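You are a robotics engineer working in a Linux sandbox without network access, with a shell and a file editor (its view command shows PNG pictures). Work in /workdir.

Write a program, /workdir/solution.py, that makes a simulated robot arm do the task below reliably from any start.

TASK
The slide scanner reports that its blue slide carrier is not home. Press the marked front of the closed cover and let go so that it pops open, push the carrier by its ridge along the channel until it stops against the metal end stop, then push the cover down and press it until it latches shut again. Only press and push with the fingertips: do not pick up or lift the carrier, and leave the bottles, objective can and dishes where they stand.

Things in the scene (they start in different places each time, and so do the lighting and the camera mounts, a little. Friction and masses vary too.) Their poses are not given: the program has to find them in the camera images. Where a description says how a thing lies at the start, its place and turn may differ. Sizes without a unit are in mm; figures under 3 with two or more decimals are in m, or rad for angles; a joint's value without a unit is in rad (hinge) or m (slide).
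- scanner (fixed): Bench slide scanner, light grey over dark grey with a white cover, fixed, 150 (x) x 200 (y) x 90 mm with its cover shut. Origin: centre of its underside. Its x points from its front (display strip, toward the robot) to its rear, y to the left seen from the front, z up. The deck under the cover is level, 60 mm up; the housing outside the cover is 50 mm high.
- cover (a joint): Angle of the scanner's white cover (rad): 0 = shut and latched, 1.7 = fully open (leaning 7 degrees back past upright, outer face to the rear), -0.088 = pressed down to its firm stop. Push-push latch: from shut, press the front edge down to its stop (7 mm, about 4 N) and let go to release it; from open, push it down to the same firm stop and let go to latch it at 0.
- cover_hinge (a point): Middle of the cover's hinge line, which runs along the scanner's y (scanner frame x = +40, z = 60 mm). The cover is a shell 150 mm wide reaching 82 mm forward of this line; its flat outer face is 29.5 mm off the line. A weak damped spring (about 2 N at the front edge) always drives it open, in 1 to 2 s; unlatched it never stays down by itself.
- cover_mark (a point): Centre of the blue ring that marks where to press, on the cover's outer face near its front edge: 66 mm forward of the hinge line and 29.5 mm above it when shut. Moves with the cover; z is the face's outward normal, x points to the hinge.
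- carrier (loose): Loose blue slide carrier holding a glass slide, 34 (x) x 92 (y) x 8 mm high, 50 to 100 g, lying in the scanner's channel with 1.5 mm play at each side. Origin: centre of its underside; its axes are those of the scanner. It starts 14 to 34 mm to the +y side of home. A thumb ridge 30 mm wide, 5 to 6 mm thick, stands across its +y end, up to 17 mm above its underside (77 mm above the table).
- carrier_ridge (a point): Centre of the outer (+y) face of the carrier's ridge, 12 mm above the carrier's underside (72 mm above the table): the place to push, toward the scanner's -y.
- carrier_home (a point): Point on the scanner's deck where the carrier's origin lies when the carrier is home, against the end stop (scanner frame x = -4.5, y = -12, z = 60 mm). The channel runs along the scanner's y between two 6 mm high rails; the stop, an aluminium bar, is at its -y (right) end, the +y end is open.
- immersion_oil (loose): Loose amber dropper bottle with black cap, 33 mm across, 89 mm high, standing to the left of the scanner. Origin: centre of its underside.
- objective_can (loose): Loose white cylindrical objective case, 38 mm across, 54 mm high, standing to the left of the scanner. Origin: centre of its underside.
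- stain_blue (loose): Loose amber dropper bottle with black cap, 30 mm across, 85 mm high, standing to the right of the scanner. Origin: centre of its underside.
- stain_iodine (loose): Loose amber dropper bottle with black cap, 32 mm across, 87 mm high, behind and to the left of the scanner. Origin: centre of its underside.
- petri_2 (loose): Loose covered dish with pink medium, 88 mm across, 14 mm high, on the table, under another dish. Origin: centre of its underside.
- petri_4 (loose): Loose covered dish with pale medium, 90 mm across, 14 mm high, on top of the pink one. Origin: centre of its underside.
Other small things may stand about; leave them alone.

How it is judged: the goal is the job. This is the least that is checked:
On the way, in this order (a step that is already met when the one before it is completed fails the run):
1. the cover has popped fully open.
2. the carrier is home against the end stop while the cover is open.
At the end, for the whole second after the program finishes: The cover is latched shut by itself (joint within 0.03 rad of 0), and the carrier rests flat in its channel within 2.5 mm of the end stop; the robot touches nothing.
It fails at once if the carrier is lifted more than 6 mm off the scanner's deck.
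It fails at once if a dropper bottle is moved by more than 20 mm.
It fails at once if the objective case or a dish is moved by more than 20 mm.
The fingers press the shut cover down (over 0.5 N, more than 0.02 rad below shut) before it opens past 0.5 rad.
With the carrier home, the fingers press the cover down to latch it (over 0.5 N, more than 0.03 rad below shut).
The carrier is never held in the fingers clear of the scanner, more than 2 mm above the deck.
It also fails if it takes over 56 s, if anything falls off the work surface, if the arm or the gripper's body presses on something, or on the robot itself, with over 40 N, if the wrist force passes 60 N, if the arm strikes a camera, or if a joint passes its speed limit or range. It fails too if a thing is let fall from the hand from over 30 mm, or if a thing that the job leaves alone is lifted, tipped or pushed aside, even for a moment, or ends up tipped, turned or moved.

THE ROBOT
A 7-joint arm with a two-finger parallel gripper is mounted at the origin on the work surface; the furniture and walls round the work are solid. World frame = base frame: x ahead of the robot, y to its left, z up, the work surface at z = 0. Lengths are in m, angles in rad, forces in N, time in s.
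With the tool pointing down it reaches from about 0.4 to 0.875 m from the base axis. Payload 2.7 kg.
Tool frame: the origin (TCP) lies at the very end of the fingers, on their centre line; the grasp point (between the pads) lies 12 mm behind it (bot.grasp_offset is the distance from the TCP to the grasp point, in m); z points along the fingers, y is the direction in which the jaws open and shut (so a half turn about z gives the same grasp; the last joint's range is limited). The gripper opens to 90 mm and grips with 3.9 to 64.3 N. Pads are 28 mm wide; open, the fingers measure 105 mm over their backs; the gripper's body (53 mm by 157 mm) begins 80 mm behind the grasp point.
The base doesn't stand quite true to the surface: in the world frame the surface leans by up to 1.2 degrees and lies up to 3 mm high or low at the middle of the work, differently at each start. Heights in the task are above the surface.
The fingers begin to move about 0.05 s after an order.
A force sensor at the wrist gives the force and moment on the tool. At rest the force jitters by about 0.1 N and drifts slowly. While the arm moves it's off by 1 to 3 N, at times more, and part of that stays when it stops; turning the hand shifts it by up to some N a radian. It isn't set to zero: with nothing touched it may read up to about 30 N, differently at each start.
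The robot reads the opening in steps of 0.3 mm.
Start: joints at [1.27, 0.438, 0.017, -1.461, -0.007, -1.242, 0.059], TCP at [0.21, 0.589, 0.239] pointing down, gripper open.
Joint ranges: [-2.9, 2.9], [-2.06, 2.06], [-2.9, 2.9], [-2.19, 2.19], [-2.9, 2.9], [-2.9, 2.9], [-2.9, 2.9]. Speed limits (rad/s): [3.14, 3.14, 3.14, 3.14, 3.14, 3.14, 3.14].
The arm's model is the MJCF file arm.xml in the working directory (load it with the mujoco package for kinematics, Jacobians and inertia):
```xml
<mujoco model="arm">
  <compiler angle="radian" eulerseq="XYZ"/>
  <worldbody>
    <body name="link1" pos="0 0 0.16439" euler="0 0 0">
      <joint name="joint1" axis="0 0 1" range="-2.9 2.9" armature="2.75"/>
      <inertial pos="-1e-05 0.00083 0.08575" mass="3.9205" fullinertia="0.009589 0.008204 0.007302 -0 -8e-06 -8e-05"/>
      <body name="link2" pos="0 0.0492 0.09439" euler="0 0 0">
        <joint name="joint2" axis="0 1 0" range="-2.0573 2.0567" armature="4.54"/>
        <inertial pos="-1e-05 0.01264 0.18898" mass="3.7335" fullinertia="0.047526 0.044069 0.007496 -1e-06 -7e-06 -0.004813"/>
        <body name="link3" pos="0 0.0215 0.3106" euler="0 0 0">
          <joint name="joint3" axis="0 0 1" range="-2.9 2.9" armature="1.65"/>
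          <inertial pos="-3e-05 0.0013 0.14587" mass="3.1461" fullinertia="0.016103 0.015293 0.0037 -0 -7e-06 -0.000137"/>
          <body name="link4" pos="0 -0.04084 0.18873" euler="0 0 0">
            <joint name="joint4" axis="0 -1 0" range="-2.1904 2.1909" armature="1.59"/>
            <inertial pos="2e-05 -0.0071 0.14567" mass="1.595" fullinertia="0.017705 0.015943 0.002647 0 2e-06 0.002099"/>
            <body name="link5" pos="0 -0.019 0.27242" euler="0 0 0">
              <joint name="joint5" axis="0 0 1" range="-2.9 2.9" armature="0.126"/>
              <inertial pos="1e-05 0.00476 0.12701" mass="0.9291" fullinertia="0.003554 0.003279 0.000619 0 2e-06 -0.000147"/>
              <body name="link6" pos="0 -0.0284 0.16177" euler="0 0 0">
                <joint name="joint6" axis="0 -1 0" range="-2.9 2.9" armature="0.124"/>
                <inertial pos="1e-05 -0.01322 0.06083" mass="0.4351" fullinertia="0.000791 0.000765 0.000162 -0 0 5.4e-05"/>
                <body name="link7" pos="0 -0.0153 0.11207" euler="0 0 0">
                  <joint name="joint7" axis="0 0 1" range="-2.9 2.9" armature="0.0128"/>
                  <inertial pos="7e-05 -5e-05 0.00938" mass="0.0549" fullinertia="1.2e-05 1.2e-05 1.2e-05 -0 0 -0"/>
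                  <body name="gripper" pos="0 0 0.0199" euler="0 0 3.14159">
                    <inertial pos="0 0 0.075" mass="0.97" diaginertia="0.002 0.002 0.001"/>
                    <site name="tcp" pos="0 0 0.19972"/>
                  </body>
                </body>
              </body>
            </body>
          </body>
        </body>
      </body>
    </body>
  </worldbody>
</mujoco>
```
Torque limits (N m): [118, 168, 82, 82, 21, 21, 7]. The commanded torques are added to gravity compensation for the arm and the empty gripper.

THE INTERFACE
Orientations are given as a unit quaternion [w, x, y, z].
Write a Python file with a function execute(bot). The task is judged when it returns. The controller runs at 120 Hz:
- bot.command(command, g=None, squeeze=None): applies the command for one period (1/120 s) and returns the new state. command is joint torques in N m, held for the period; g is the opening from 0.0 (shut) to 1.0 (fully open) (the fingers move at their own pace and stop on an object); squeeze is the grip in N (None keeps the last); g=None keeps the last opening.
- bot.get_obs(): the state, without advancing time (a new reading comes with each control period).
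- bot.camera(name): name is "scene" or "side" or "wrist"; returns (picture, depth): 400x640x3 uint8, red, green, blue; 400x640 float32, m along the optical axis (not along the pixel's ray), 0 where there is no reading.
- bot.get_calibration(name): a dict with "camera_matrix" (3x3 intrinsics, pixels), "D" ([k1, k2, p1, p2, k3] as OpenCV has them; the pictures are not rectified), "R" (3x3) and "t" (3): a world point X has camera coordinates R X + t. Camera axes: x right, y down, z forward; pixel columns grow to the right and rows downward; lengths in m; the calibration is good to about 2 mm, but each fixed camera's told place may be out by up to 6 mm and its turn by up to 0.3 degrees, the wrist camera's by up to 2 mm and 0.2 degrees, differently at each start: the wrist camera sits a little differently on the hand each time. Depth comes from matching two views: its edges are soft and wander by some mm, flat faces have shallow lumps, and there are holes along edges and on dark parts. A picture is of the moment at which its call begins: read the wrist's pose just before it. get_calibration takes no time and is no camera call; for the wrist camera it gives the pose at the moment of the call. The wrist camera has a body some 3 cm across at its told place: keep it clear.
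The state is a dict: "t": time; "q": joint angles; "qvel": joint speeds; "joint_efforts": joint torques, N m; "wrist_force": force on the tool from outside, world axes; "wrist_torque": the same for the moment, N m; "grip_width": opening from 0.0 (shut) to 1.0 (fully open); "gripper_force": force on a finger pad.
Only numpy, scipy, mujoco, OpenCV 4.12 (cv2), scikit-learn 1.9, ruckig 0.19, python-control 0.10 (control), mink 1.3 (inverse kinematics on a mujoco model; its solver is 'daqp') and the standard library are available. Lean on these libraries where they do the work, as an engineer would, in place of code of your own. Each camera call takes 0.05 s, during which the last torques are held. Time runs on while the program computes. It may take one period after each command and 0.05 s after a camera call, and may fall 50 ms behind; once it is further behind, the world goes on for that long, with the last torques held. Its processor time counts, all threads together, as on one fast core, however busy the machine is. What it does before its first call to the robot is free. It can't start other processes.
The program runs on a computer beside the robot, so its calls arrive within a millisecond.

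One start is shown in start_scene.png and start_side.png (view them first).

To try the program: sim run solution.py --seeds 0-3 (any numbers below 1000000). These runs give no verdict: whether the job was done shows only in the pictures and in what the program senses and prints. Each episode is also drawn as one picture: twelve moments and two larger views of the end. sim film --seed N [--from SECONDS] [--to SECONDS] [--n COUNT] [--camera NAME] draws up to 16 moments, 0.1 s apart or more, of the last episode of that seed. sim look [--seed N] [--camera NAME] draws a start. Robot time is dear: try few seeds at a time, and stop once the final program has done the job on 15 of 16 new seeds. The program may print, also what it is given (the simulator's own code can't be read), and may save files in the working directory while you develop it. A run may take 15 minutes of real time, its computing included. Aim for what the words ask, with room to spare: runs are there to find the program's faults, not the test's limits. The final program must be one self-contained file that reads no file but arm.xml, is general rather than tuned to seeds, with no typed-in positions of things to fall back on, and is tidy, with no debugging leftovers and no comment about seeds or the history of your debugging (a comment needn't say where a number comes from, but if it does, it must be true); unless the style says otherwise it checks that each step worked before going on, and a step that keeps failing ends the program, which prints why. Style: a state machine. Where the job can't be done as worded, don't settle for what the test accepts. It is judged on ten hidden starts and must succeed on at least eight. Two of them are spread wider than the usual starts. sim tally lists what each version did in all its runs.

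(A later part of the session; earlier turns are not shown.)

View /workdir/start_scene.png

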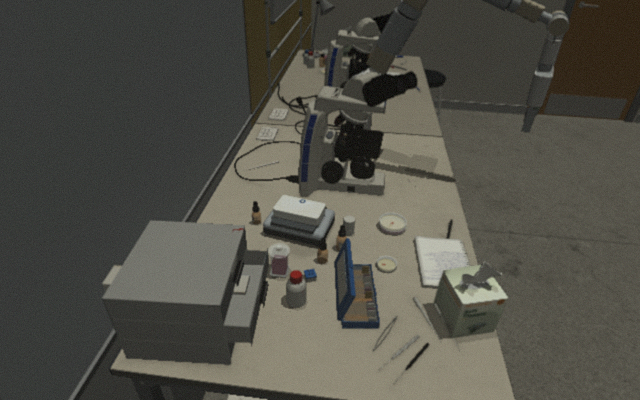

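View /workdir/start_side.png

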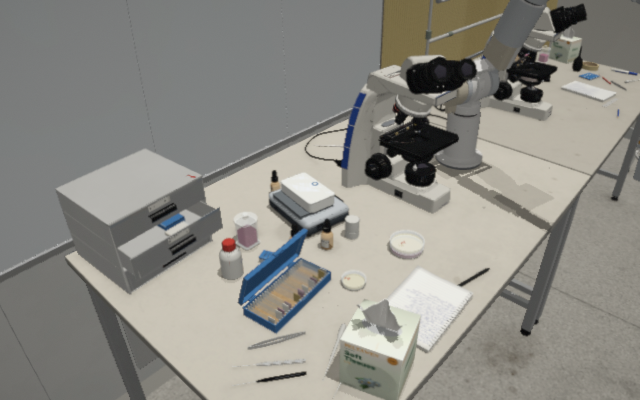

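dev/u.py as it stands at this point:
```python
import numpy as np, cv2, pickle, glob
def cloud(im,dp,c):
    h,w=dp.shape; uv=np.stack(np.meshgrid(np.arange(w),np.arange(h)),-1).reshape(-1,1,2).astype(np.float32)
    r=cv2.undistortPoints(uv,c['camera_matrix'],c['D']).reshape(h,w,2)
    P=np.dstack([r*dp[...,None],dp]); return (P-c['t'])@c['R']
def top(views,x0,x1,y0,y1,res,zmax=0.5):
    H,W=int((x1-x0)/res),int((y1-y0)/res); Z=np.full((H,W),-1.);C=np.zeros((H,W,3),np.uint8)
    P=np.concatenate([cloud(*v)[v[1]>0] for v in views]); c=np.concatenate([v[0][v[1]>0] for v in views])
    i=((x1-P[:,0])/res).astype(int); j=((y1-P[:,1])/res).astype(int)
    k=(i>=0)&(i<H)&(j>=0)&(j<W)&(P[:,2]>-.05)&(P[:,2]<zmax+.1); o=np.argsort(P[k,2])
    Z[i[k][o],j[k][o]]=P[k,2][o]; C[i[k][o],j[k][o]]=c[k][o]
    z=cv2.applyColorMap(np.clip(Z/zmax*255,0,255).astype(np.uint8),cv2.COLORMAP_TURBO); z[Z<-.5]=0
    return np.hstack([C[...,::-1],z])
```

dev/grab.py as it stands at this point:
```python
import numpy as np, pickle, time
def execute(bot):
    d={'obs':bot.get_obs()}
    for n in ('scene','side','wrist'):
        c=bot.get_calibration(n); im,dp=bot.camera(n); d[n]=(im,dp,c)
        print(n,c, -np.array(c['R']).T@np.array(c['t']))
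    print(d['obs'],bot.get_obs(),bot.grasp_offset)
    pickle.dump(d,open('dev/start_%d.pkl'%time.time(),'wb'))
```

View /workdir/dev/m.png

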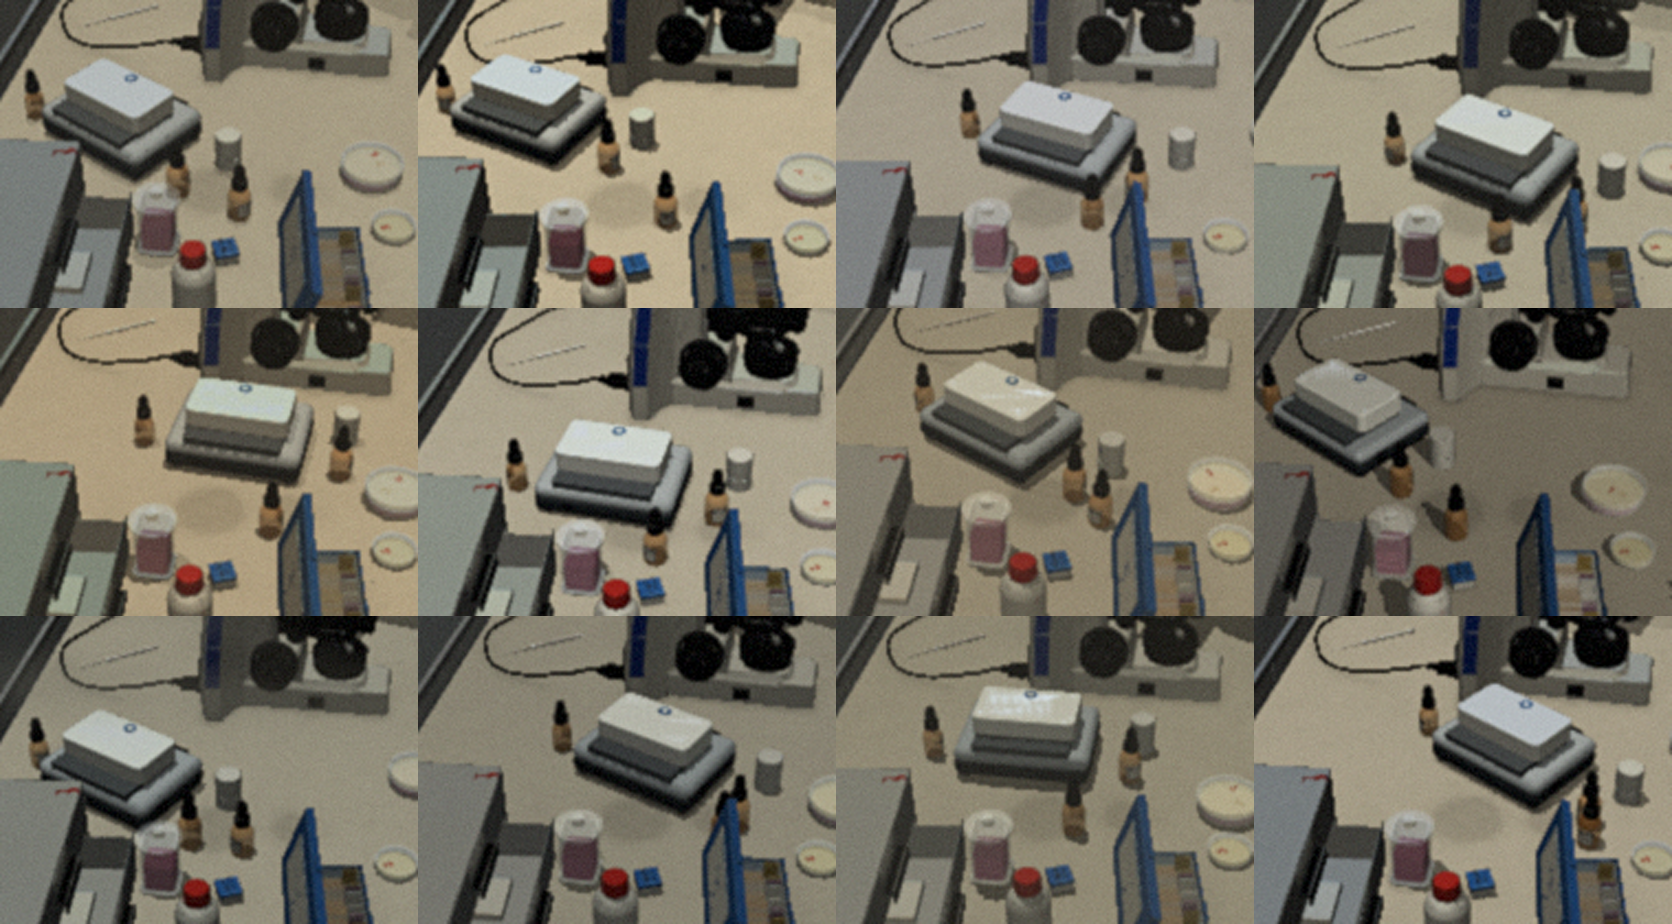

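```bash
cd /workdir; cat > dev/base.py <<'E'
import cv2
import mink
import mujoco
import numpy as np
import ruckig
from scipy.spatial.transform import Rotation

DT = 1 / 120
COVER_SIZE = np.array([0.082, 0.150])
COVER_TOP = 0.0895
COVER_MID_X = -0.001
TOOL_DOWN = np.diag([-1.0, 1.0, -1.0])

class StepFailed(Exception):
    pass

class Frame:
    def __init__(self, origin, up, ahead):
        z = up / np.linalg.norm(up)
        y = np.cross(z, ahead)
        y /= np.linalg.norm(y)
        self.origin = np.asarray(origin, float)
        self.axes = np.column_stack([np.cross(y, z), y, z])
    def to_world(self, p):
        return np.asarray(p) @ self.axes.T + self.origin
    def to_local(self, p):
        return (np.asarray(p) - self.origin) @ self.axes

def profile(length, speed, accel):
    inp = ruckig.InputParameter(1)
    inp.current_position, inp.target_position = [0.0], [length]
    inp.max_velocity, inp.max_acceleration, inp.max_jerk = [speed], [accel], [10 * accel]
    tr = ruckig.Trajectory(1)
    ruckig.Ruckig(1).calculate(inp, tr)
    for t in np.arange(DT, tr.duration + DT, DT):
        yield tr.at_time(min(t, tr.duration))[0][0] / length

class Arm:
    OMEGA = np.array([26., 26, 26, 26, 32, 32, 36])
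    def __init__(self, bot):
        self.bot = bot
        self.model = mujoco.MjModel.from_xml_path("arm.xml")
        self.model.opt.gravity[:] = 0
        self.data = mujoco.MjData(self.model)
        self.obs = bot.get_obs()
        self.ik = mink.Configuration(self.model, self.obs["q"].copy())
        self.tool_task = mink.FrameTask("tcp", "site", 1.0, 0.3)
        self.posture_task = mink.PostureTask(self.model, [0, 0, 0.02, 0, 0, 0, 0], gain=0.01)
        self.posture_task.set_target(self.obs["q"])
        self.q_ref = self.obs["q"].copy()
        self.v_ref = np.zeros(7)
        self.integral = np.zeros(7)
        self.opening = 1.0
        self._update(self.obs)
        self.target, self.turn = self.tip, self.data.site("tcp").xmat.reshape(3, 3).copy()
    def _update(self, obs):
        self.obs = obs
        self.data.qpos[:], self.data.qvel[:] = obs["q"], obs["qvel"]
        mujoco.mj_forward(self.model, self.data)
        self.tip = self.data.site("tcp").xpos.copy()
    def step(self, target, turn):
        self.target, self.turn = target, turn
        self.tool_task.set_target(mink.SE3.from_rotation_and_translation(mink.SO3.from_matrix(turn), target))
        v = mink.solve_ik(self.ik, [self.tool_task, self.posture_task], DT, "daqp", damping=1e-6)
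        e = self.ik.q - self.obs["q"]
        self.ik.integrate_inplace(v, DT)
        M = np.zeros((7, 7))
        for i in range(7): mujoco.mj_mulM(self.model, self.data, M[i], np.eye(7)[i])
        W = np.diag(self.OMEGA); S = np.sqrt(W)
        spring = W @ M @ W @ e
        lim = np.array([118, 168, 82, 82, 21, 21, 7])
        self.integral = np.clip(self.integral + 4 * DT * spring, -.1 * lim, .1 * lim)
        tau = M @ (v - self.v_ref) / DT + self.data.qfrc_bias + spring + self.integral + 1.5 * S @ M @ S @ (self.v_ref - self.obs["qvel"])
        self.v_ref = v
        self.e = e; self.tau = tau
        self._update(self.bot.command(np.clip(tau, -.5 * lim, .5 * lim), g=self.opening, squeeze=30))
        LOG.append(np.r_[self.obs['t'], self.tip, target, self.obs['wrist_force'], e, tau, self.obs['qvel'], self.obs['wrist_torque']])
    def hold(self, s):
        f = []
        for _ in range(round(s / DT)):
            self.step(self.target, self.turn); f.append(self.obs['wrist_force'])
        return np.mean(f[len(f)//2:], 0)
    def follow(self, path, length, speed, accel=1.0, turn=None, until=None):
        t0 = self.turn
        rv = Rotation.from_matrix((t0 if turn is None else turn) @ t0.T).as_rotvec()
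        for s in profile(max(length, 0.2 * np.linalg.norm(rv), 1e-4), speed, accel):
            self.step(path(s), Rotation.from_rotvec(s * rv).as_matrix() @ t0)
            if until and until(): return True
        return False
    def move(self, goal, speed, **kw):
        a = self.target
        return self.follow(lambda s: a + s * (goal - a), np.linalg.norm(goal - a), speed, **kw)

LOG = []; SHOTS = []
class View:
    rays = {}
    def __init__(self, bot, name):
        c = bot.get_calibration(name)
        self.rgb, self.depth = bot.camera(name)
        SHOTS.append((name, self.rgb, self.depth, c))
        if name not in self.rays:
            h, w = self.depth.shape
            uv = np.dstack(np.meshgrid(np.arange(w), np.arange(h))).reshape(-1, 1, 2).astype(np.float32)
            self.rays[name] = np.dstack([cv2.undistortPoints(uv, c["camera_matrix"], c["D"]).reshape(h, w, 2), np.ones((h, w))])
        self.points = (self.rays[name] * self.depth[..., None] - c["t"]) @ c["R"]
        self.valid = self.depth > 0

def fit_table(p):
    r = np.hypot(p[:, 0], p[:, 1])
    p = p[(r > .35) & (r < 1.0) & (p[:,0]>0)][::7]
    A = np.c_[p[:, :2], np.ones(len(p))]; k = np.zeros(3)
    for band in (.025, .012, .006, .004, .003):
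        m = abs(p[:, 2] - A @ k) < band
        k = np.linalg.lstsq(A[m], p[m, 2], rcond=None)[0]
    return Frame([0, 0, k[2]], np.array([-k[0], -k[1], 1]), [1, 0, 0])

def find_cover(points, table, cell=.004):
    p = table.to_local(points)
    p = p[(abs(p[:, 2] - COVER_TOP) < .007) & (np.hypot(p[:, 0], p[:, 1]) < .95)]
    n = int(2 / cell); g = np.zeros((n, n), np.uint8)
    ij = np.round((p[:, :2] + 1) / cell).astype(int); g[ij[:, 1], ij[:, 0]] = 1
    g = cv2.morphologyEx(g, cv2.MORPH_CLOSE, np.ones((3, 3)))
    g = cv2.morphologyEx(g, cv2.MORPH_OPEN, cv2.getStructuringElement(cv2.MORPH_ELLIPSE, (7, 7)))
    best = []
    for c in cv2.findContours(g, cv2.RETR_EXTERNAL, cv2.CHAIN_APPROX_NONE)[0]:
        ctr, size, a = cv2.minAreaRect(c)
        a = np.radians(a + (90 if size[0] > size[1] else 0))
        best.append((abs(np.sort(size) * cell - COVER_SIZE).max(), np.array(ctr) * cell - 1, a))
    best.sort(key=lambda b: b[0]); print(best[:3])
    _, ctr, a = best[0]
    d = np.array([np.cos(a), np.sin(a)]); d *= np.sign(d @ ctr)
    return Frame(table.to_world([*(ctr - COVER_MID_X * d), 0]), table.axes[:, 2], table.axes @ [*d, 0])
E
cat > dev/e1.py <<'E'
def execute(bot):
    import pickle,glob
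    arm=Arm(bot)
    try:
        V=[View(bot,n) for n in('scene','side')]
        P=np.concatenate([v.points[v.valid] for v in V])
        table=fit_table(P); S=find_cover(P,table); print(S.origin,S.axes,arm.turn)
        arm.opening=0.
        arm.hold(.1)
        a=arm.target; b=S.to_world([0,0,.3])
        pol=lambda p:np.array([np.hypot(p[0],p[1]),np.arctan2(p[1],p[0]),p[2]])
        A,B=pol(a),pol(b); B[0]=max(A[0],B[0])
        def path(s):
            r,t,z=A+s*(B-A); return np.array([r*np.cos(t),r*np.sin(t),z])
        arm.follow(path,abs(B[1]-A[1])*A[0],.5,turn=S.axes@TOOL_DOWN)
        arm.move(S.to_world([-.02,0,.18]),.25); arm.hold(.3)
        View(bot,'wrist'); arm.hold(.1)
        arm.move(S.to_world([-.024,0,.105]),.15); f0=arm.hold(.4)
        print(arm.move(S.to_world([-.024,0,.074]),.012,until=lambda:(arm.obs['wrist_force']-f0)[2]>10), S.to_local(arm.tip))
        arm.hold(.2)
        arm.move(S.to_world([-.024,0,.18]),.3,accel=2.); arm.hold(2)
        View(bot,'wrist');arm.hold(.1);View(bot,'side');View(bot,'scene')
    finally:
        pickle.dump((np.array(LOG),SHOTS,S.origin,S.axes),open('dev/e1_%d.pkl'%(S.origin[0]*1e4),'wb'))
E
cd dev; cat > chk.py <<'E'
from u import *
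import os; os.chdir('..'); exec(open('dev/base.py').read())
d=pickle.load(open(glob.glob('dev/start*.pkl')[0],'rb'))
class B:
    def get_obs(s): return d['obs']
    def get_calibration(s,n): return d[n][2]
    def camera(s,n): return d[n][:2]
    def command(s,*a,**k): return d['obs']
b=B(); a=Arm(b); print(a.turn, mujoco.__version__)
import time;t=time.time(); a.hold(1); print(time.time()-t)
V=[View(b,n) for n in('scene','side')]
P=np.concatenate([v.points[v.valid] for v in V]); T=fit_table(P); S=find_cover(P,T); print(S.origin,S.axes)
for z in np.arange(.1,.5,.05):
    print('z%.2f'%z,[ '%.2f'%(np.percentile(q[:,0],98) if len(q)>5 else 0) for y in np.arange(-.25,.25,.05) for q in [P[(P[:,2]>z)&(P[:,2]<z+.05)&(P[:,1]>y)&(P[:,1]<y+.05)&(P[:,0]<.6)&(P[:,0]>.15)]]])
E
python chk.py
```

```text
[[ 3.35197935e-01  9.42147511e-01 -6.41469338e-04]
 [ 9.42146201e-01 -3.35198540e-01 -1.57318988e-03]
 [-1.69719652e-03 -7.70279006e-05 -9.99998557e-01]] 3.10.0
0.030887603759765625
[(np.float64(0.018000000000000002), array([ 0.534, -0.268]), np.float64(3.141592653589793)), (np.float64(0.025999999999999995), array([ 0.89 , -0.254]), np.float64(0.0)), (np.float64(0.11323044586181641), array([ 0.89100024, -0.12099982]), np.float64(2.356194490192345))]
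[ 0.53492742 -0.2679906  -0.00147497] [[ 9.99864335e-01  1.22450471e-16  1.64715678e-02]
 [ 1.72892167e-05  9.99999449e-01 -1.04949762e-03]
 [-1.64715587e-02  1.04964002e-03  9.99863784e-01]]
z0.10 ['0.37', '0.41', '0.39', '0.41', '0.38', '0.36', '0.34', '0.00', '0.00', '0.00']
z0.15 ['0.00', '0.41', '0.38', '0.40', '0.40', '0.40', '0.40', '0.00', '0.00', '0.00']
z0.20 ['0.00', '0.39', '0.38', '0.39', '0.39', '0.33', '0.28', '0.00', '0.00', '0.00']
z0.25 ['0.00', '0.39', '0.38', '0.34', '0.36', '0.36', '0.00', '0.00', '0.00', '0.00']
z0.30 ['0.00', '0.37', '0.37', '0.36', '0.36', '0.37', '0.37', '0.00', '0.00', '0.00']
z0.35 ['0.00', '0.00', '0.36', '0.36', '0.37', '0.41', '0.42', '0.40', '0.00', '0.00']
z0.40 ['0.00', '0.00', '0.00', '0.00', '0.37', '0.41', '0.44', '0.44', '0.38', '0.00']
z0.45 ['0.00', '0.00', '0.00', '0.00', '0.00', '0.00', '0.42', '0.43', '0.00', '0.00']
```

```bash
cd /workdir; sed -i 's/np.diag(\[-1.0, 1.0, -1.0\])/np.diag([1.0, -1.0, -1.0])/' dev/base.py; cat dev/base.py dev/e1.py > dev/run1.py; sim run dev/run1.py --seeds 1; ls dev pics
```

```text
seed 1: ran (11.22 s)
  peaks (forces smoothed over 0.04 s; joint_speed as a share of its limit): {'wrist_N': 13.19, 'joint_speed': 0.26}
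  printed:
    [(np.float64(0.018000000000000002), array([ 0.534, -0.268]), np.float64(3.141592653589793)), (np.float64(0.025999999999999995), array([ 0.89 , -0.254]), np.float64(0.0)), (np.float64(0.11323044586181641), array([ 0.89100024, -0.12099982]), np.float64(2.356194490192345))]
    [ 0.53492742 -0.2679906  -0.00147497] [[ 9.99864335e-01  1.22450471e-16  1.64715678e-02]
     [ 1.72892167e-05  9.99999449e-01 -1.04949762e-03]
     [-1.64715587e-02  1.04964002e-03  9.99863784e-01]] [[ 3.35197935e-01  9.42147511e-01 -6.41469338e-04]
     [ 9.42146201e-01 -3.35198540e-01 -1.57318988e-03]
     [-1.69719652e-03 -7.70279006e-05 -9.99998557e-01]]
    True [-2.64315325e-02 -6.52947570e-05  8.73240400e-02]
seed 1 drawn, picture: /workdir/pics/film_3_1.png
1 run
dev:
base.py
chk.py
e1.py
e1_5349.pkl
grab.py
m.png
run1.py
start_1799214787.pkl
top.png
u.py

pics:
film_3_1.png
look_1.png
look_10.png
look_11.png
look_12.png
look_13.png
look_14.png
look_15.png
look_2.png
look_3.png
look_4.png
look_5.png
look_6.png
look_7.png
look_8.png
look_9.png
```

```bash
cd /workdir/dev; cat > pl.py <<'E'
from u import *
import sys, matplotlib.pyplot as plt
L,SH=pickle.load(open(sys.argv[1],'rb'))[:2]
if len(sys.argv)>2: L=L[(L[:,0]>float(sys.argv[2]))&(L[:,0]<float(sys.argv[3]))]
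f,a=plt.subplots(5,1,figsize=(16,12),sharex=True); t=L[:,0]
a[0].plot(t,L[:,[3,6]]);a[1].plot(t,(L[:,1:4]-L[:,4:7])*1e3);a[2].plot(t,L[:,7:10]-L[0,7:10]);a[3].plot(t,L[:,10:17]*1e3);a[4].plot(t,L[:,17:24]);a[4].legend(range(1,8))
for x in a:x.grid()
plt.tight_layout();plt.savefig('pl.png')
W=[s for s in SH if s[0]=='wrist']
R=[]
for s in W[:4]:
    z=cloud(*s[1:])[...,2]; c=cv2.applyColorMap(np.clip(z/.15*255,0,255).astype(np.uint8),cv2.COLORMAP_TURBO);c[s[2]==0]=0
    R.append(np.hstack([s[1][...,::-1],c]))
cv2.imwrite('w.png',np.vstack(R))
E
python pl.py e1_5349.pkl
```

View /workdir/dev/pl.png

View /workdir/dev/w.png

View /workdir/pics/film_3_1.png

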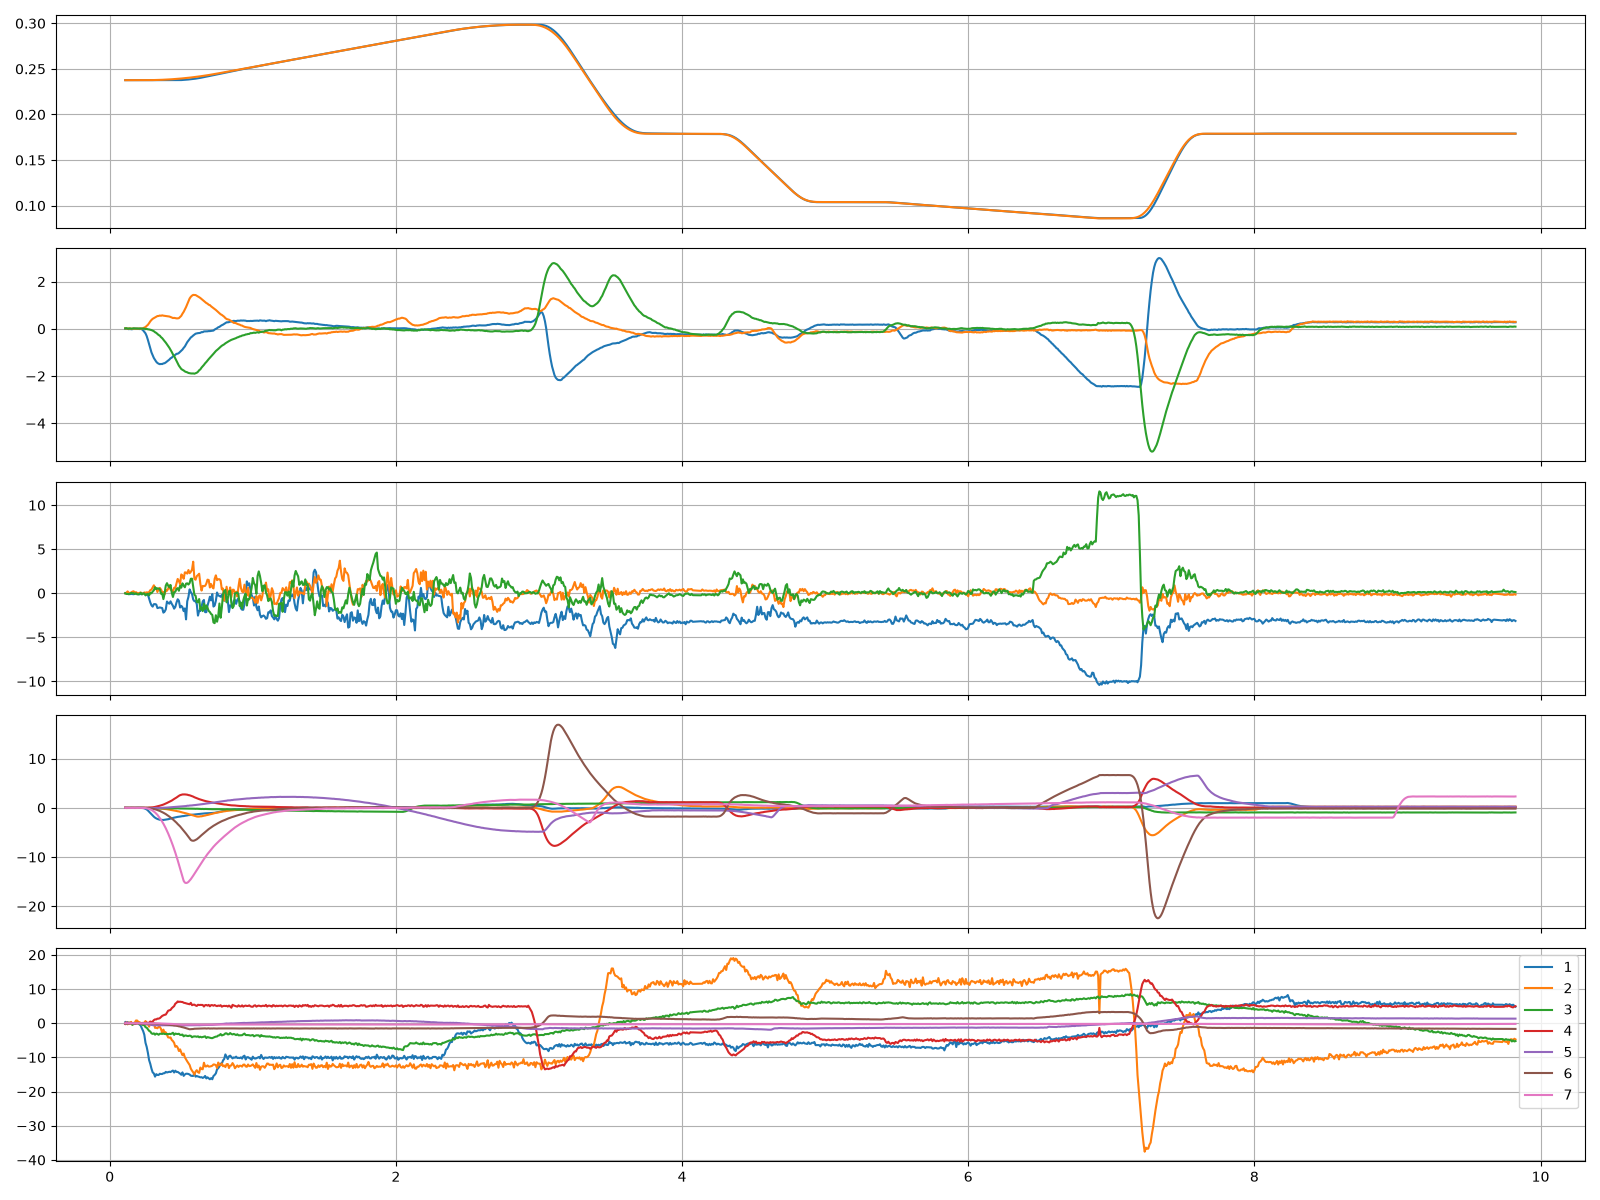

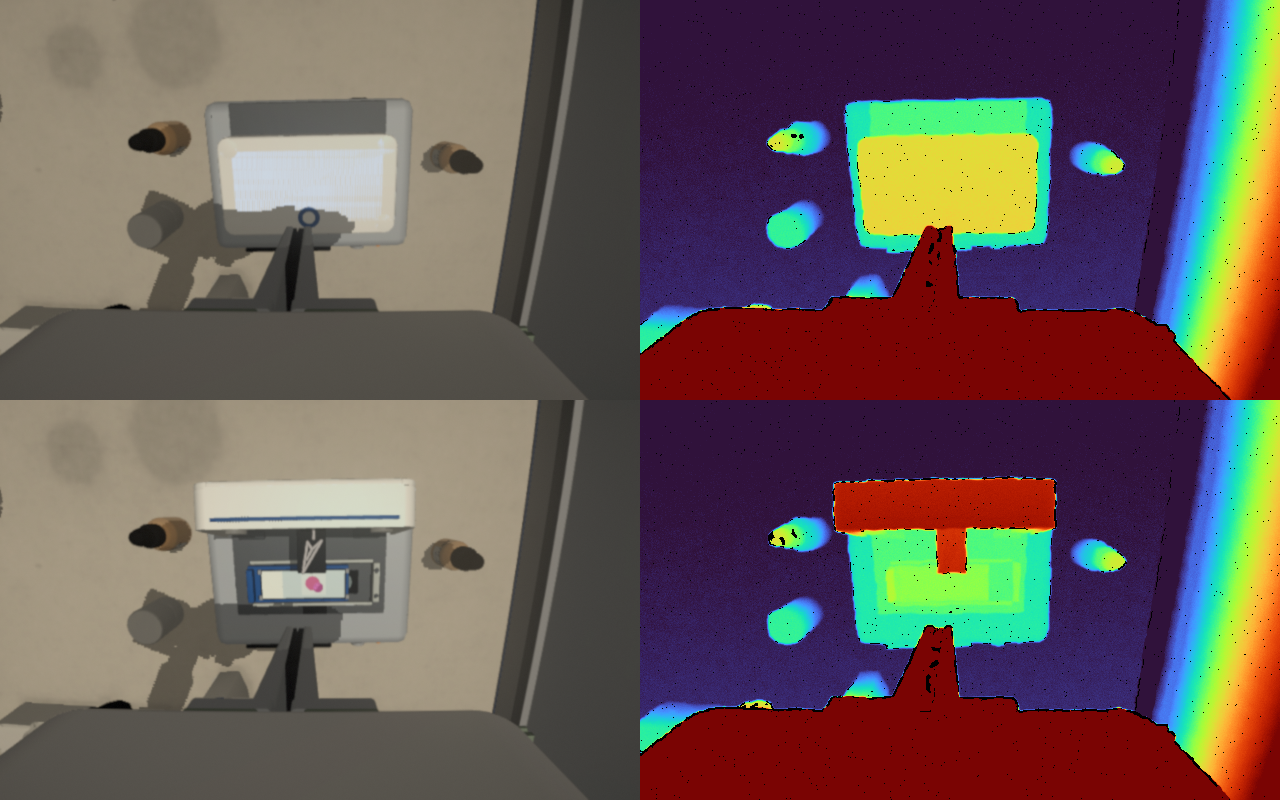

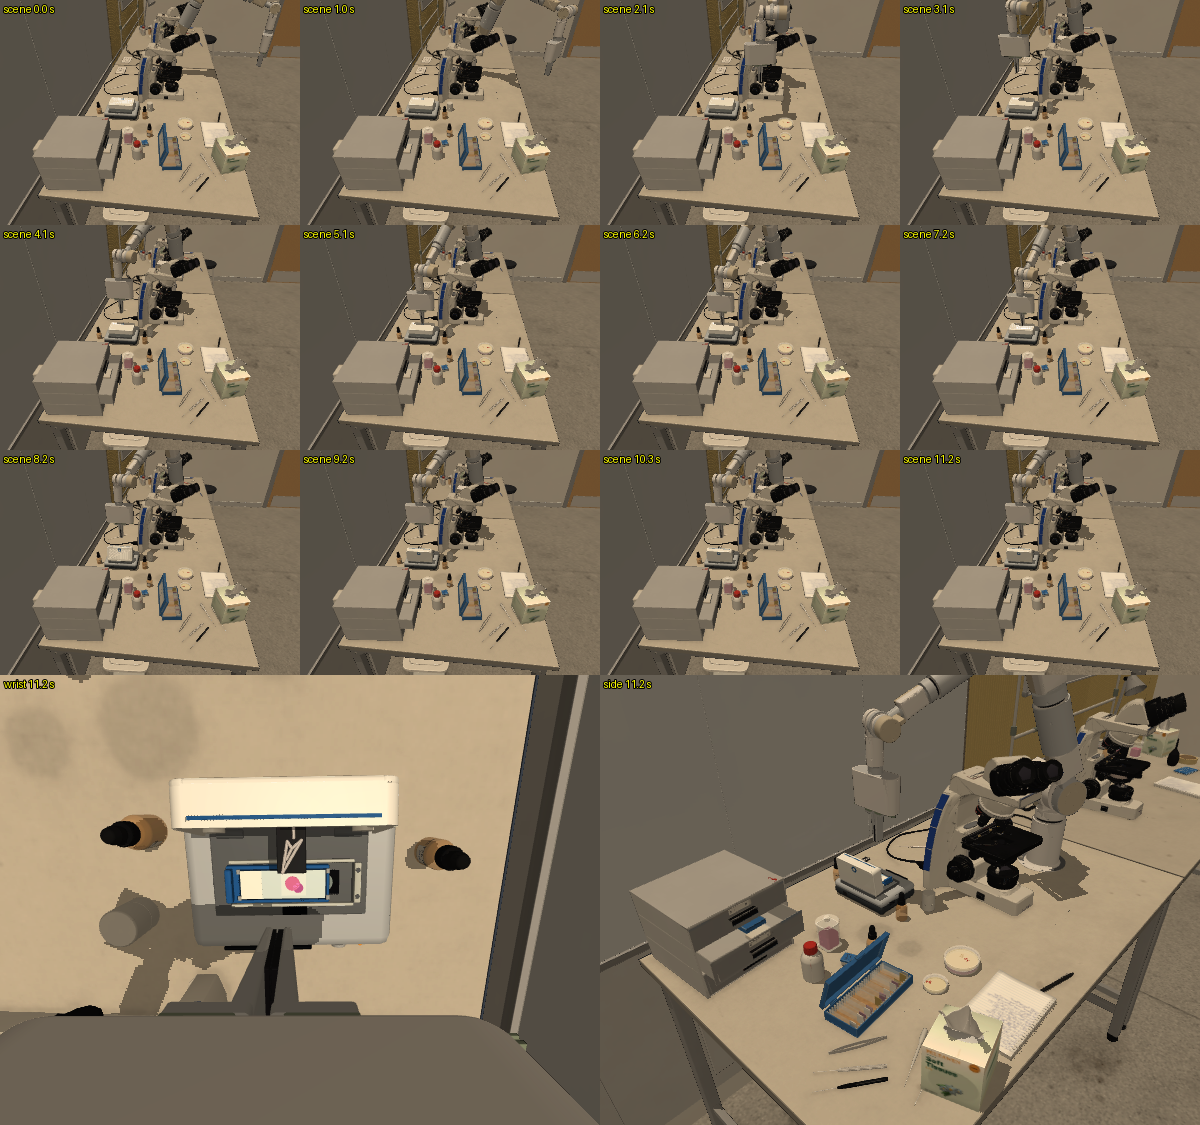

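```bash
cd /workdir/dev; cat > g.py <<'E'
from u import *
import matplotlib.pyplot as plt
L,SH,o,A=pickle.load(open('e1_5349.pkl','rb'))
W=[s for s in SH if s[0]=='wrist']
f,a=plt.subplots(2,3,figsize=(20,13))
for i,s in enumerate(W):
    P=(cloud(*s[1:])-o)@A*1e3; k=(s[2]>0)&(abs(P[...,0])<110)&(abs(P[...,1])<110); p=P[k]; c=s[1][k]/255
    m=p[:,2]<165
    a[0,i].scatter(-p[m,1],p[m,0],c=c[m],s=14,marker='s');a[0,i].set_aspect(1)
    if i==0:
        t=p[(abs(p[:,0])<30)&(abs(p[:,1])<60)&(abs(p[:,2]-90)<9)];B=np.c_[t[:,:2],np.ones(len(t))];k=np.linalg.lstsq(B,t[:,2],rcond=None)[0];print(k,np.std(B@k-t[:,2]))
        t=P[(s[2]>0)&(abs(P[...,2])<8)];B=np.c_[t[:,:2],np.ones(len(t))];k=np.linalg.lstsq(B,t[:,2],rcond=None)[0];print(k,np.std(B@k-t[:,2]))
a[1,0].scatter(p[:,0],p[:,2],c=c,s=2);a[1,1].scatter(-p[:,1],p[:,2],c=c,s=2)
m=(abs(p[:,0]+5)<8)&(p[:,2]<100);a[1,2].scatter(-p[m,1],p[m,2],c=c[m],s=6)
a[0,2].imshow(W[1][1][120:230,220:400])
for x in a[1]:x.grid();x.set_facecolor('#cfc')
plt.tight_layout();plt.savefig('g.png',dpi=90)
E
python g.py
```

View /workdir/dev/g.png

```text
[-8.86295253e-03 -1.71823457e-03  9.31523053e+01] 0.6870616798065865
[-1.14460725e-03 -1.73314875e-03  2.89725936e+00] 1.0065521390010816
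```

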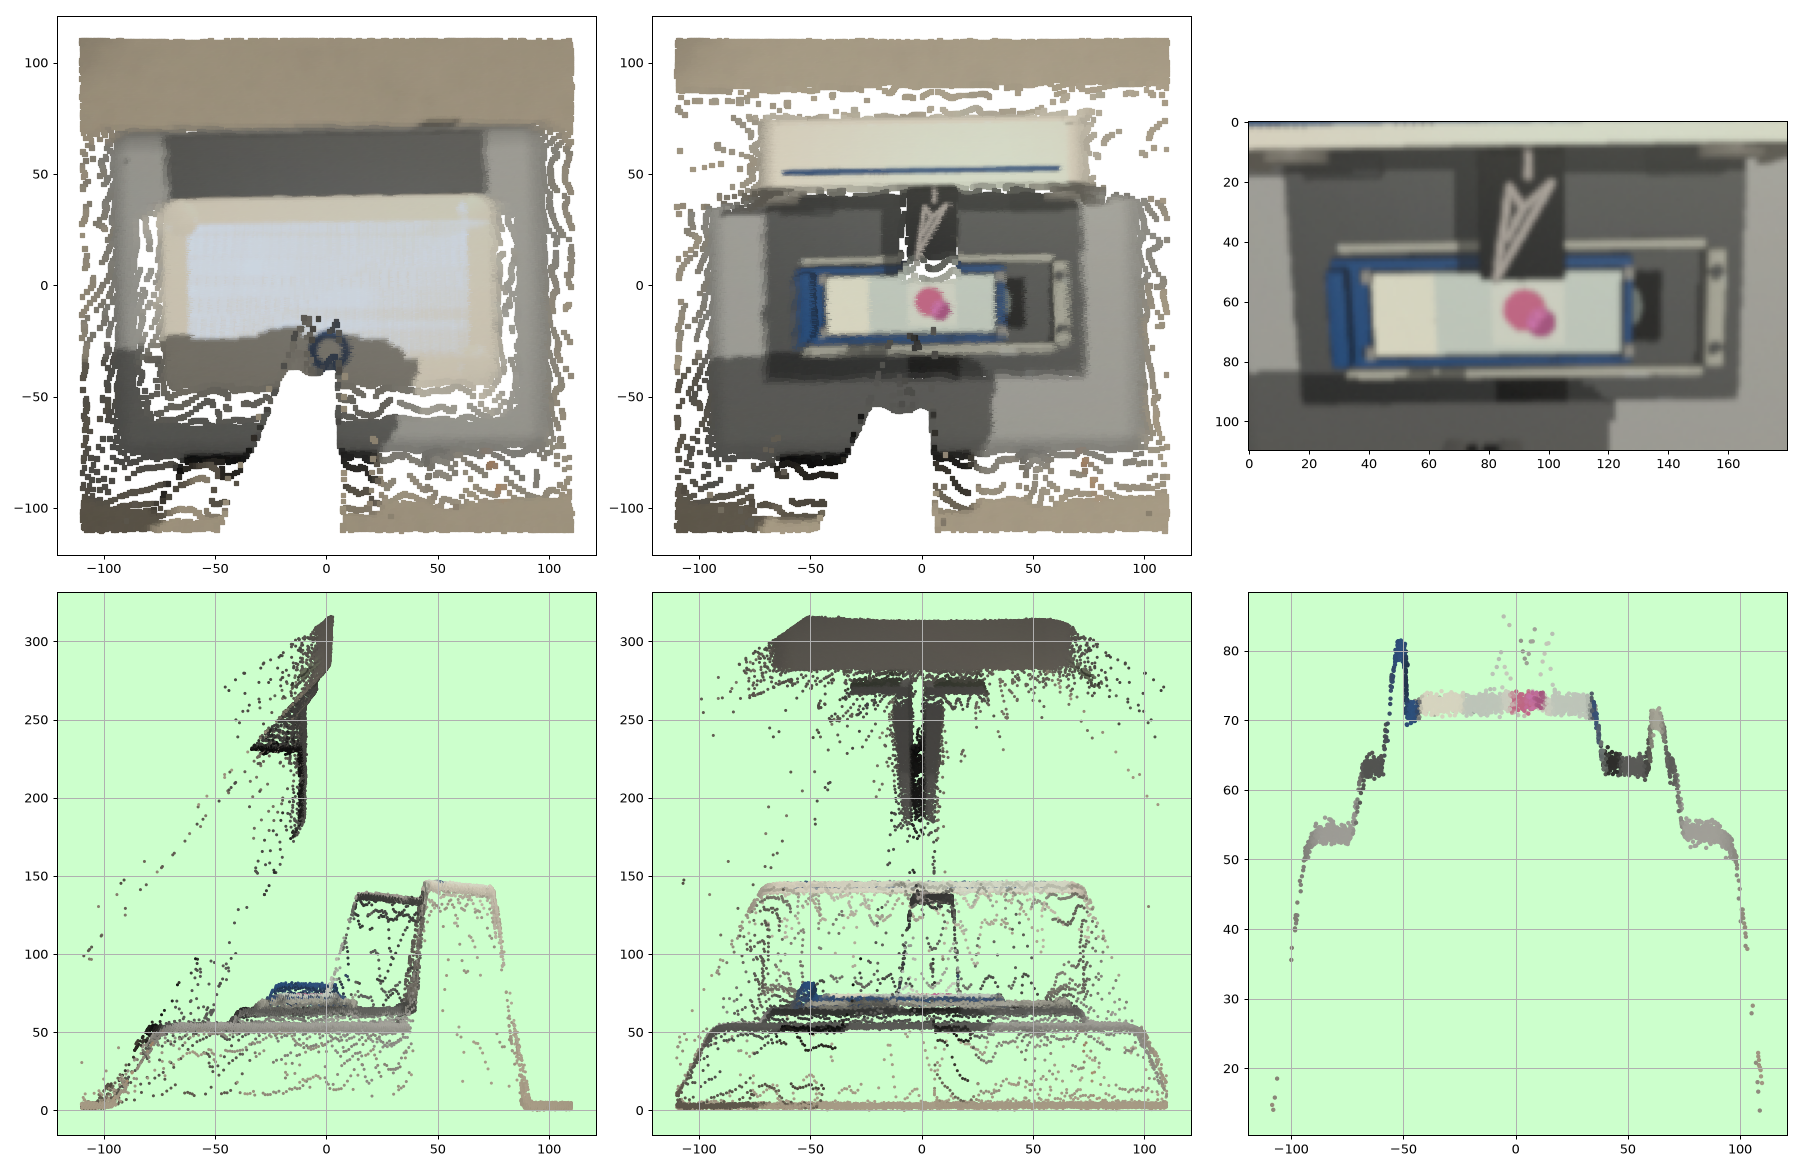

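```bash
cd /workdir; cat > dev/grab.py <<'E'
import numpy as np, pickle
def execute(bot):
    d={'obs':bot.get_obs()}
    for n in ('scene','side'):
        c=bot.get_calibration(n); im,dp=bot.camera(n); d[n]=(im,dp,c)
    f='dev/start_%d.pkl'%(c['t'][0]*1e6); print(f); pickle.dump(d,open(f,'wb'))
E
sim run dev/grab.py --seeds 8;  sim run dev/grab.py --seeds 11; cd dev; cat > clr.py <<'E'
from u import *
import os; os.chdir('..'); exec(open('dev/base.py').read())
from scipy.spatial import cKDTree
class B:
    def get_obs(s): return d['obs']
    def get_calibration(s,n): return d[n][2]
    def camera(s,n): return d[n][:2]
for f in sorted(glob.glob('dev/start*.pkl')):
    d=pickle.load(open(f,'rb')); b=B()
    V=[View(b,n) for n in('scene','side')]
    P=np.concatenate([v.points[v.valid] for v in V]); T=fit_table(P); S=find_cover(P,T); print(f,S.origin,np.arctan2(S.axes[1,0],S.axes[0,0]))
    M=P[(P[:,0]>.2)&(P[:,0]<.5)&(abs(P[:,1])<.25)&(P[:,2]>.12)&(P[:,2]<.5)]; print(' eyepieces',M[M[:,2]>.42].mean(0),M.max(0))
tree=cKDTree(M)
a=Arm(b); m=a.model
def solve(p,yaw,q3):
    q=d['obs']['q'].copy(); q[0]=-.3;q[2]=q3; c=mink.Configuration(m,q)
    t=mink.FrameTask('tcp','site',1,.3); t.set_target(mink.SE3.from_rotation_and_translation(mink.SO3.from_matrix(Rotation.from_euler('z',yaw).as_matrix()@TOOL_DOWN),np.array(p)))
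    pt=mink.PostureTask(m,[0,0,.05,0,0,0,0]);pt.set_target(q)
    for i in range(20): c.integrate_inplace(mink.solve_ik(c,[t,pt],1,'daqp',damping=1e-5),1)
    return c
def seg(c):
    X=c.data.xpos; Z=c.data.xmat.reshape(-1,3,3)[:,:,2]
    return dict(upper=(X[3]-.31*Z[3],X[3]+.19*Z[3]),fore=(X[5]-.27*Z[5],X[5]+.162*Z[5]),wrist=(X[7]-.112*Z[7],X[7]+.03*Z[7]))
for x,y,yaw in [(.55,-.25,-.2),(.52,-.14,0),(.5,-.12,.1),(.55,-.1,0),(.5,-.09,.1),(.48,-.38,-.6)]:
  p=[x-.0045*np.cos(yaw)-.085*np.sin(yaw),y+.085*np.cos(yaw),.069]
  for q3 in (0,.3,.6,.9,-.3):
    c=solve(p,yaw,q3)
    print(x,y,q3,{k:round(tree.query(np.linspace(*v,40),k=4)[0][:,-1].min(),3).item() for k,v in seg(c).items()},c.q.round(2),c.data.xpos[4].round(2))
# arm radii
L,SH,o,A=pickle.load(open('dev/e1_5349.pkl','rb'))
c=solve(L[-1,1:4],0,.0166); P=np.concatenate([cloud(*s[1:])[s[2]>0] for s in SH[-2:]])
for k,(u,v) in seg(c).items():
    n=np.linalg.norm(v-u); e=(v-u)/n; s=(P-u)@e; r=np.linalg.norm(P-u-s[:,None]*e,axis=1)
    print(k,[(round(t,2).item(),np.percentile(r[mm],[50,90]).round(3).tolist()) for t in np.arange(0,n+.03,.04) for mm in [(abs(s-t)<.02)&(r<.09)] if mm.sum()>10])
E
python clr.py
```

```text
seed 8: ran (1.4 s)
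  peaks (forces smoothed over 0.04 s; joint_speed as a share of its limit): {'wrist_N': 0.13, 'joint_speed': 0.0}
  printed:
    dev/start_487943.pkl
1 run
seed 11: ran (1.4 s)
  peaks (forces smoothed over 0.04 s; joint_speed as a share of its limit): {'wrist_N': 0.12, 'joint_speed': 0.0}
  printed:
    dev/start_467508.pkl
1 run
[(np.float64(0.018000000000000002), array([ 0.534, -0.268]), np.float64(3.141592653589793)), (np.float64(0.025999999999999995), array([ 0.89 , -0.254]), np.float64(0.0)), (np.float64(0.11323044586181641), array([ 0.89100024, -0.12099982]), np.float64(2.356194490192345))]
dev/start_1799214787.pkl [ 0.53492742 -0.2679906  -0.00147497] 1.7291562591191465e-05
 eyepieces [0.38210572 0.09371711 0.43362014] [0.44515487 0.16534396 0.45625219]
[(np.float64(0.013103660583496088), array([ 0.51619995, -0.30939996]), np.float64(2.5748633849264158)), (np.float64(0.040600051879882804), array([ 0.87998926, -0.25353516]), np.float64(2.843093707546861)), (np.float64(0.10348978424072265), array([ 0.89600012, -0.12399994]), np.float64(2.0344439174356084))]
dev/start_467508.pkl [ 0.51703185 -0.30990653  0.00068093] -0.5666972627060943
 eyepieces [0.37976429 0.09969995 0.43141665] [0.43883911 0.1715171  0.45068667]
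[(np.float64(0.02075218200683593), array([ 0.88748645, -0.26421783]), np.float64(3.0791738834346796)), (np.float64(0.02357254028320313), array([ 0.51853662, -0.11517078]), np.float64(3.030935513977856)), (np.float64(0.1070674934387207), array([ 0.89080017, -0.12159991]), np.float64(2.0344439174356084))]
dev/start_487943.pkl [ 0.88845867 -0.26428654 -0.00296785] -0.06242777908479449
 eyepieces [0.37575168 0.09422926 0.43477038] [0.43277249 0.17313262 0.46050509]
0.55 -0.25 0 {'upper': 0.13, 'fore': 0.155, 'wrist': 0.17} [-0.23  0.54 -0.   -1.74 -0.   -0.85 -0.03] [ 0.26 -0.03  0.69]
0.55 -0.25 0.3 {'upper': 0.142, 'fore': 0.162, 'wrist': 0.17} [-0.46  0.51  0.3  -1.81 -0.19 -0.85  0.14] [ 0.24 -0.08  0.69]
0.55 -0.25 0.6 {'upper': 0.143, 'fore': 0.165, 'wrist': 0.17} [-0.68  0.51  0.6  -1.86 -0.37 -0.88  0.3 ] [ 0.23 -0.14  0.68]
0.55 -0.25 0.9 {'upper': 0.137, 'fore': 0.158, 'wrist': 0.17} [-0.9   0.55  0.9  -1.92 -0.54 -0.93  0.46] [ 0.22 -0.2   0.67]
0.55 -0.25 -0.3 {'upper': 0.114, 'fore': 0.146, 'wrist': 0.17} [-0.02  0.61 -0.3  -1.68  0.22 -0.88 -0.21] [0.28 0.03 0.67]
0.52 -0.14 0 {'upper': 0.154, 'fore': 0.081, 'wrist': 0.13} [-0.04  0.44  0.   -1.92 -0.   -0.78 -0.04] [0.21 0.02 0.71]
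0.52 -0.14 0.3 {'upper': 0.15, 'fore': 0.081, 'wrist': 0.13} [-0.28  0.41  0.3  -1.98 -0.17 -0.78  0.11] [ 0.21 -0.03  0.71]
0.52 -0.14 0.6 {'upper': 0.157, 'fore': 0.083, 'wrist': 0.13} [-0.52  0.4   0.6  -2.04 -0.31 -0.79  0.26] [ 0.21 -0.08  0.71]
0.52 -0.14 0.9 {'upper': 0.152, 'fore': 0.084, 'wrist': 0.13} [-0.75  0.43  0.9  -2.09 -0.46 -0.83  0.42] [ 0.2  -0.13  0.7 ]
0.52 -0.14 -0.3 {'upper': 0.157, 'fore': 0.081, 'wrist': 0.13} [ 0.19  0.51 -0.3  -1.86  0.2  -0.8  -0.22] [0.22 0.07 0.7 ]
0.5 -0.12 0 {'upper': 0.167, 'fore': 0.057, 'wrist': 0.099} [-0.01  0.4   0.   -2.   -0.   -0.75 -0.11] [0.19 0.03 0.72]
0.5 -0.12 0.3 {'upper': 0.16, 'fore': 0.056, 'wrist': 0.099} [-0.25  0.36  0.3  -2.06 -0.15 -0.74  0.04] [ 0.19 -0.02  0.72]
0.5 -0.12 0.6 {'upper': 0.16, 'fore': 0.054, 'wrist': 0.099} [-0.5   0.35  0.6  -2.11 -0.29 -0.76  0.19] [ 0.19 -0.06  0.72]
0.5 -0.12 0.9 {'upper': 0.156, 'fore': 0.054, 'wrist': 0.099} [-0.73  0.37  0.9  -2.16 -0.41 -0.79  0.33] [ 0.19 -0.11  0.71]
0.5 -0.12 -0.3 {'upper': 0.172, 'fore': 0.058, 'wrist': 0.099} [ 0.23  0.46 -0.3  -1.94  0.19 -0.77 -0.28] [0.2  0.08 0.71]
0.55 -0.1 0 {'upper': 0.15, 'fore': 0.08, 'wrist': 0.141} [ 0.03  0.48 -0.   -1.85 -0.   -0.81  0.03] [0.23 0.04 0.7 ]
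0.55 -0.1 0.3 {'upper': 0.144, 'fore': 0.084, 'wrist': 0.141} [-0.2   0.45  0.3  -1.91 -0.18 -0.81  0.2 ] [ 0.23 -0.01  0.7 ]
0.55 -0.1 0.6 {'upper': 0.15, 'fore': 0.085, 'wrist': 0.141} [-0.43  0.44  0.6  -1.97 -0.34 -0.83  0.35] [ 0.23 -0.07  0.7 ]
0.55 -0.1 0.9 {'upper': 0.149, 'fore': 0.085, 'wrist': 0.141} [-0.66  0.48  0.9  -2.02 -0.49 -0.87  0.51] [ 0.23 -0.12  0.69]
0.55 -0.1 -0.3 {'upper': 0.152, 'fore': 0.071, 'wrist': 0.141} [ 0.25  0.55 -0.3  -1.79  0.21 -0.83 -0.15] [0.23 0.09 0.69]
0.5 -0.09 0 {'upper': 0.173, 'fore': 0.045, 'wrist': 0.083} [ 0.06  0.39 -0.   -2.   -0.   -0.74 -0.04] [0.19 0.04 0.72]
0.5 -0.09 0.3 {'upper': 0.164, 'fore': 0.045, 'wrist': 0.083} [-0.19  0.36  0.3  -2.06 -0.15 -0.74  0.11] [ 0.19 -0.    0.72]
0.5 -0.09 0.6 {'upper': 0.158, 'fore': 0.043, 'wrist': 0.083} [-0.43  0.35  0.6  -2.12 -0.28 -0.76  0.25] [ 0.19 -0.05  0.72]
0.5 -0.09 0.9 {'upper': 0.157, 'fore': 0.042, 'wrist': 0.083} [-0.67  0.37  0.9  -2.16 -0.41 -0.79  0.39] [ 0.19 -0.09  0.71]
0.5 -0.09 -0.3 {'upper': 0.177, 'fore': 0.043, 'wrist': 0.083} [ 0.29  0.46 -0.3  -1.94  0.19 -0.76 -0.22] [0.19 0.09 0.71]
0.48 -0.38 0 {'upper': 0.127, 'fore': 0.19, 'wrist': 0.192} [-0.48  0.58  0.   -1.68 -0.   -0.88  0.12] [ 0.26 -0.1   0.68]
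0.48 -0.38 0.3 {'upper': 0.136, 'fore': 0.191, 'wrist': 0.192} [-0.7   0.54  0.3  -1.74 -0.2  -0.88  0.29] [ 0.23 -0.15  0.68]
0.48 -0.38 0.6 {'upper': 0.137, 'fore': 0.191, 'wrist': 0.192} [-0.92  0.55  0.6  -1.8  -0.38 -0.91  0.45] [ 0.2  -0.2   0.67]
0.48 -0.38 0.9 {'upper': 0.127, 'fore': 0.192, 'wrist': 0.192} [-1.13  0.59  0.9  -1.86 -0.56 -0.97  0.62] [ 0.17 -0.26  0.66]
0.48 -0.38 -0.3 {'upper': 0.109, 'fore': 0.188, 'wrist': 0.192} [-0.28  0.65 -0.3  -1.62  0.23 -0.91 -0.06] [ 0.29 -0.05  0.66]
upper [(0.0, [0.041, 0.067]), (0.04, [0.033, 0.053]), (0.08, [0.036, 0.05]), (0.12, [0.04, 0.051]), (0.16, [0.045, 0.057]), (0.2, [0.049, 0.057]), (0.24, [0.05, 0.059]), (0.28, [0.05, 0.06]), (0.32, [0.045, 0.054]), (0.36, [0.049, 0.052])]
fore [(0.24, [0.029, 0.031]), (0.28, [0.028, 0.033]), (0.32, [0.023, 0.027]), (0.36, [0.024, 0.029]), (0.4, [0.023, 0.063]), (0.44, [0.054, 0.069])]
wrist [(0.0, [0.06, 0.084]), (0.04, [0.029, 0.054]), (0.08, [0.026, 0.032]), (0.12, [0.033, 0.066]), (0.16, [0.049, 0.074])]
```

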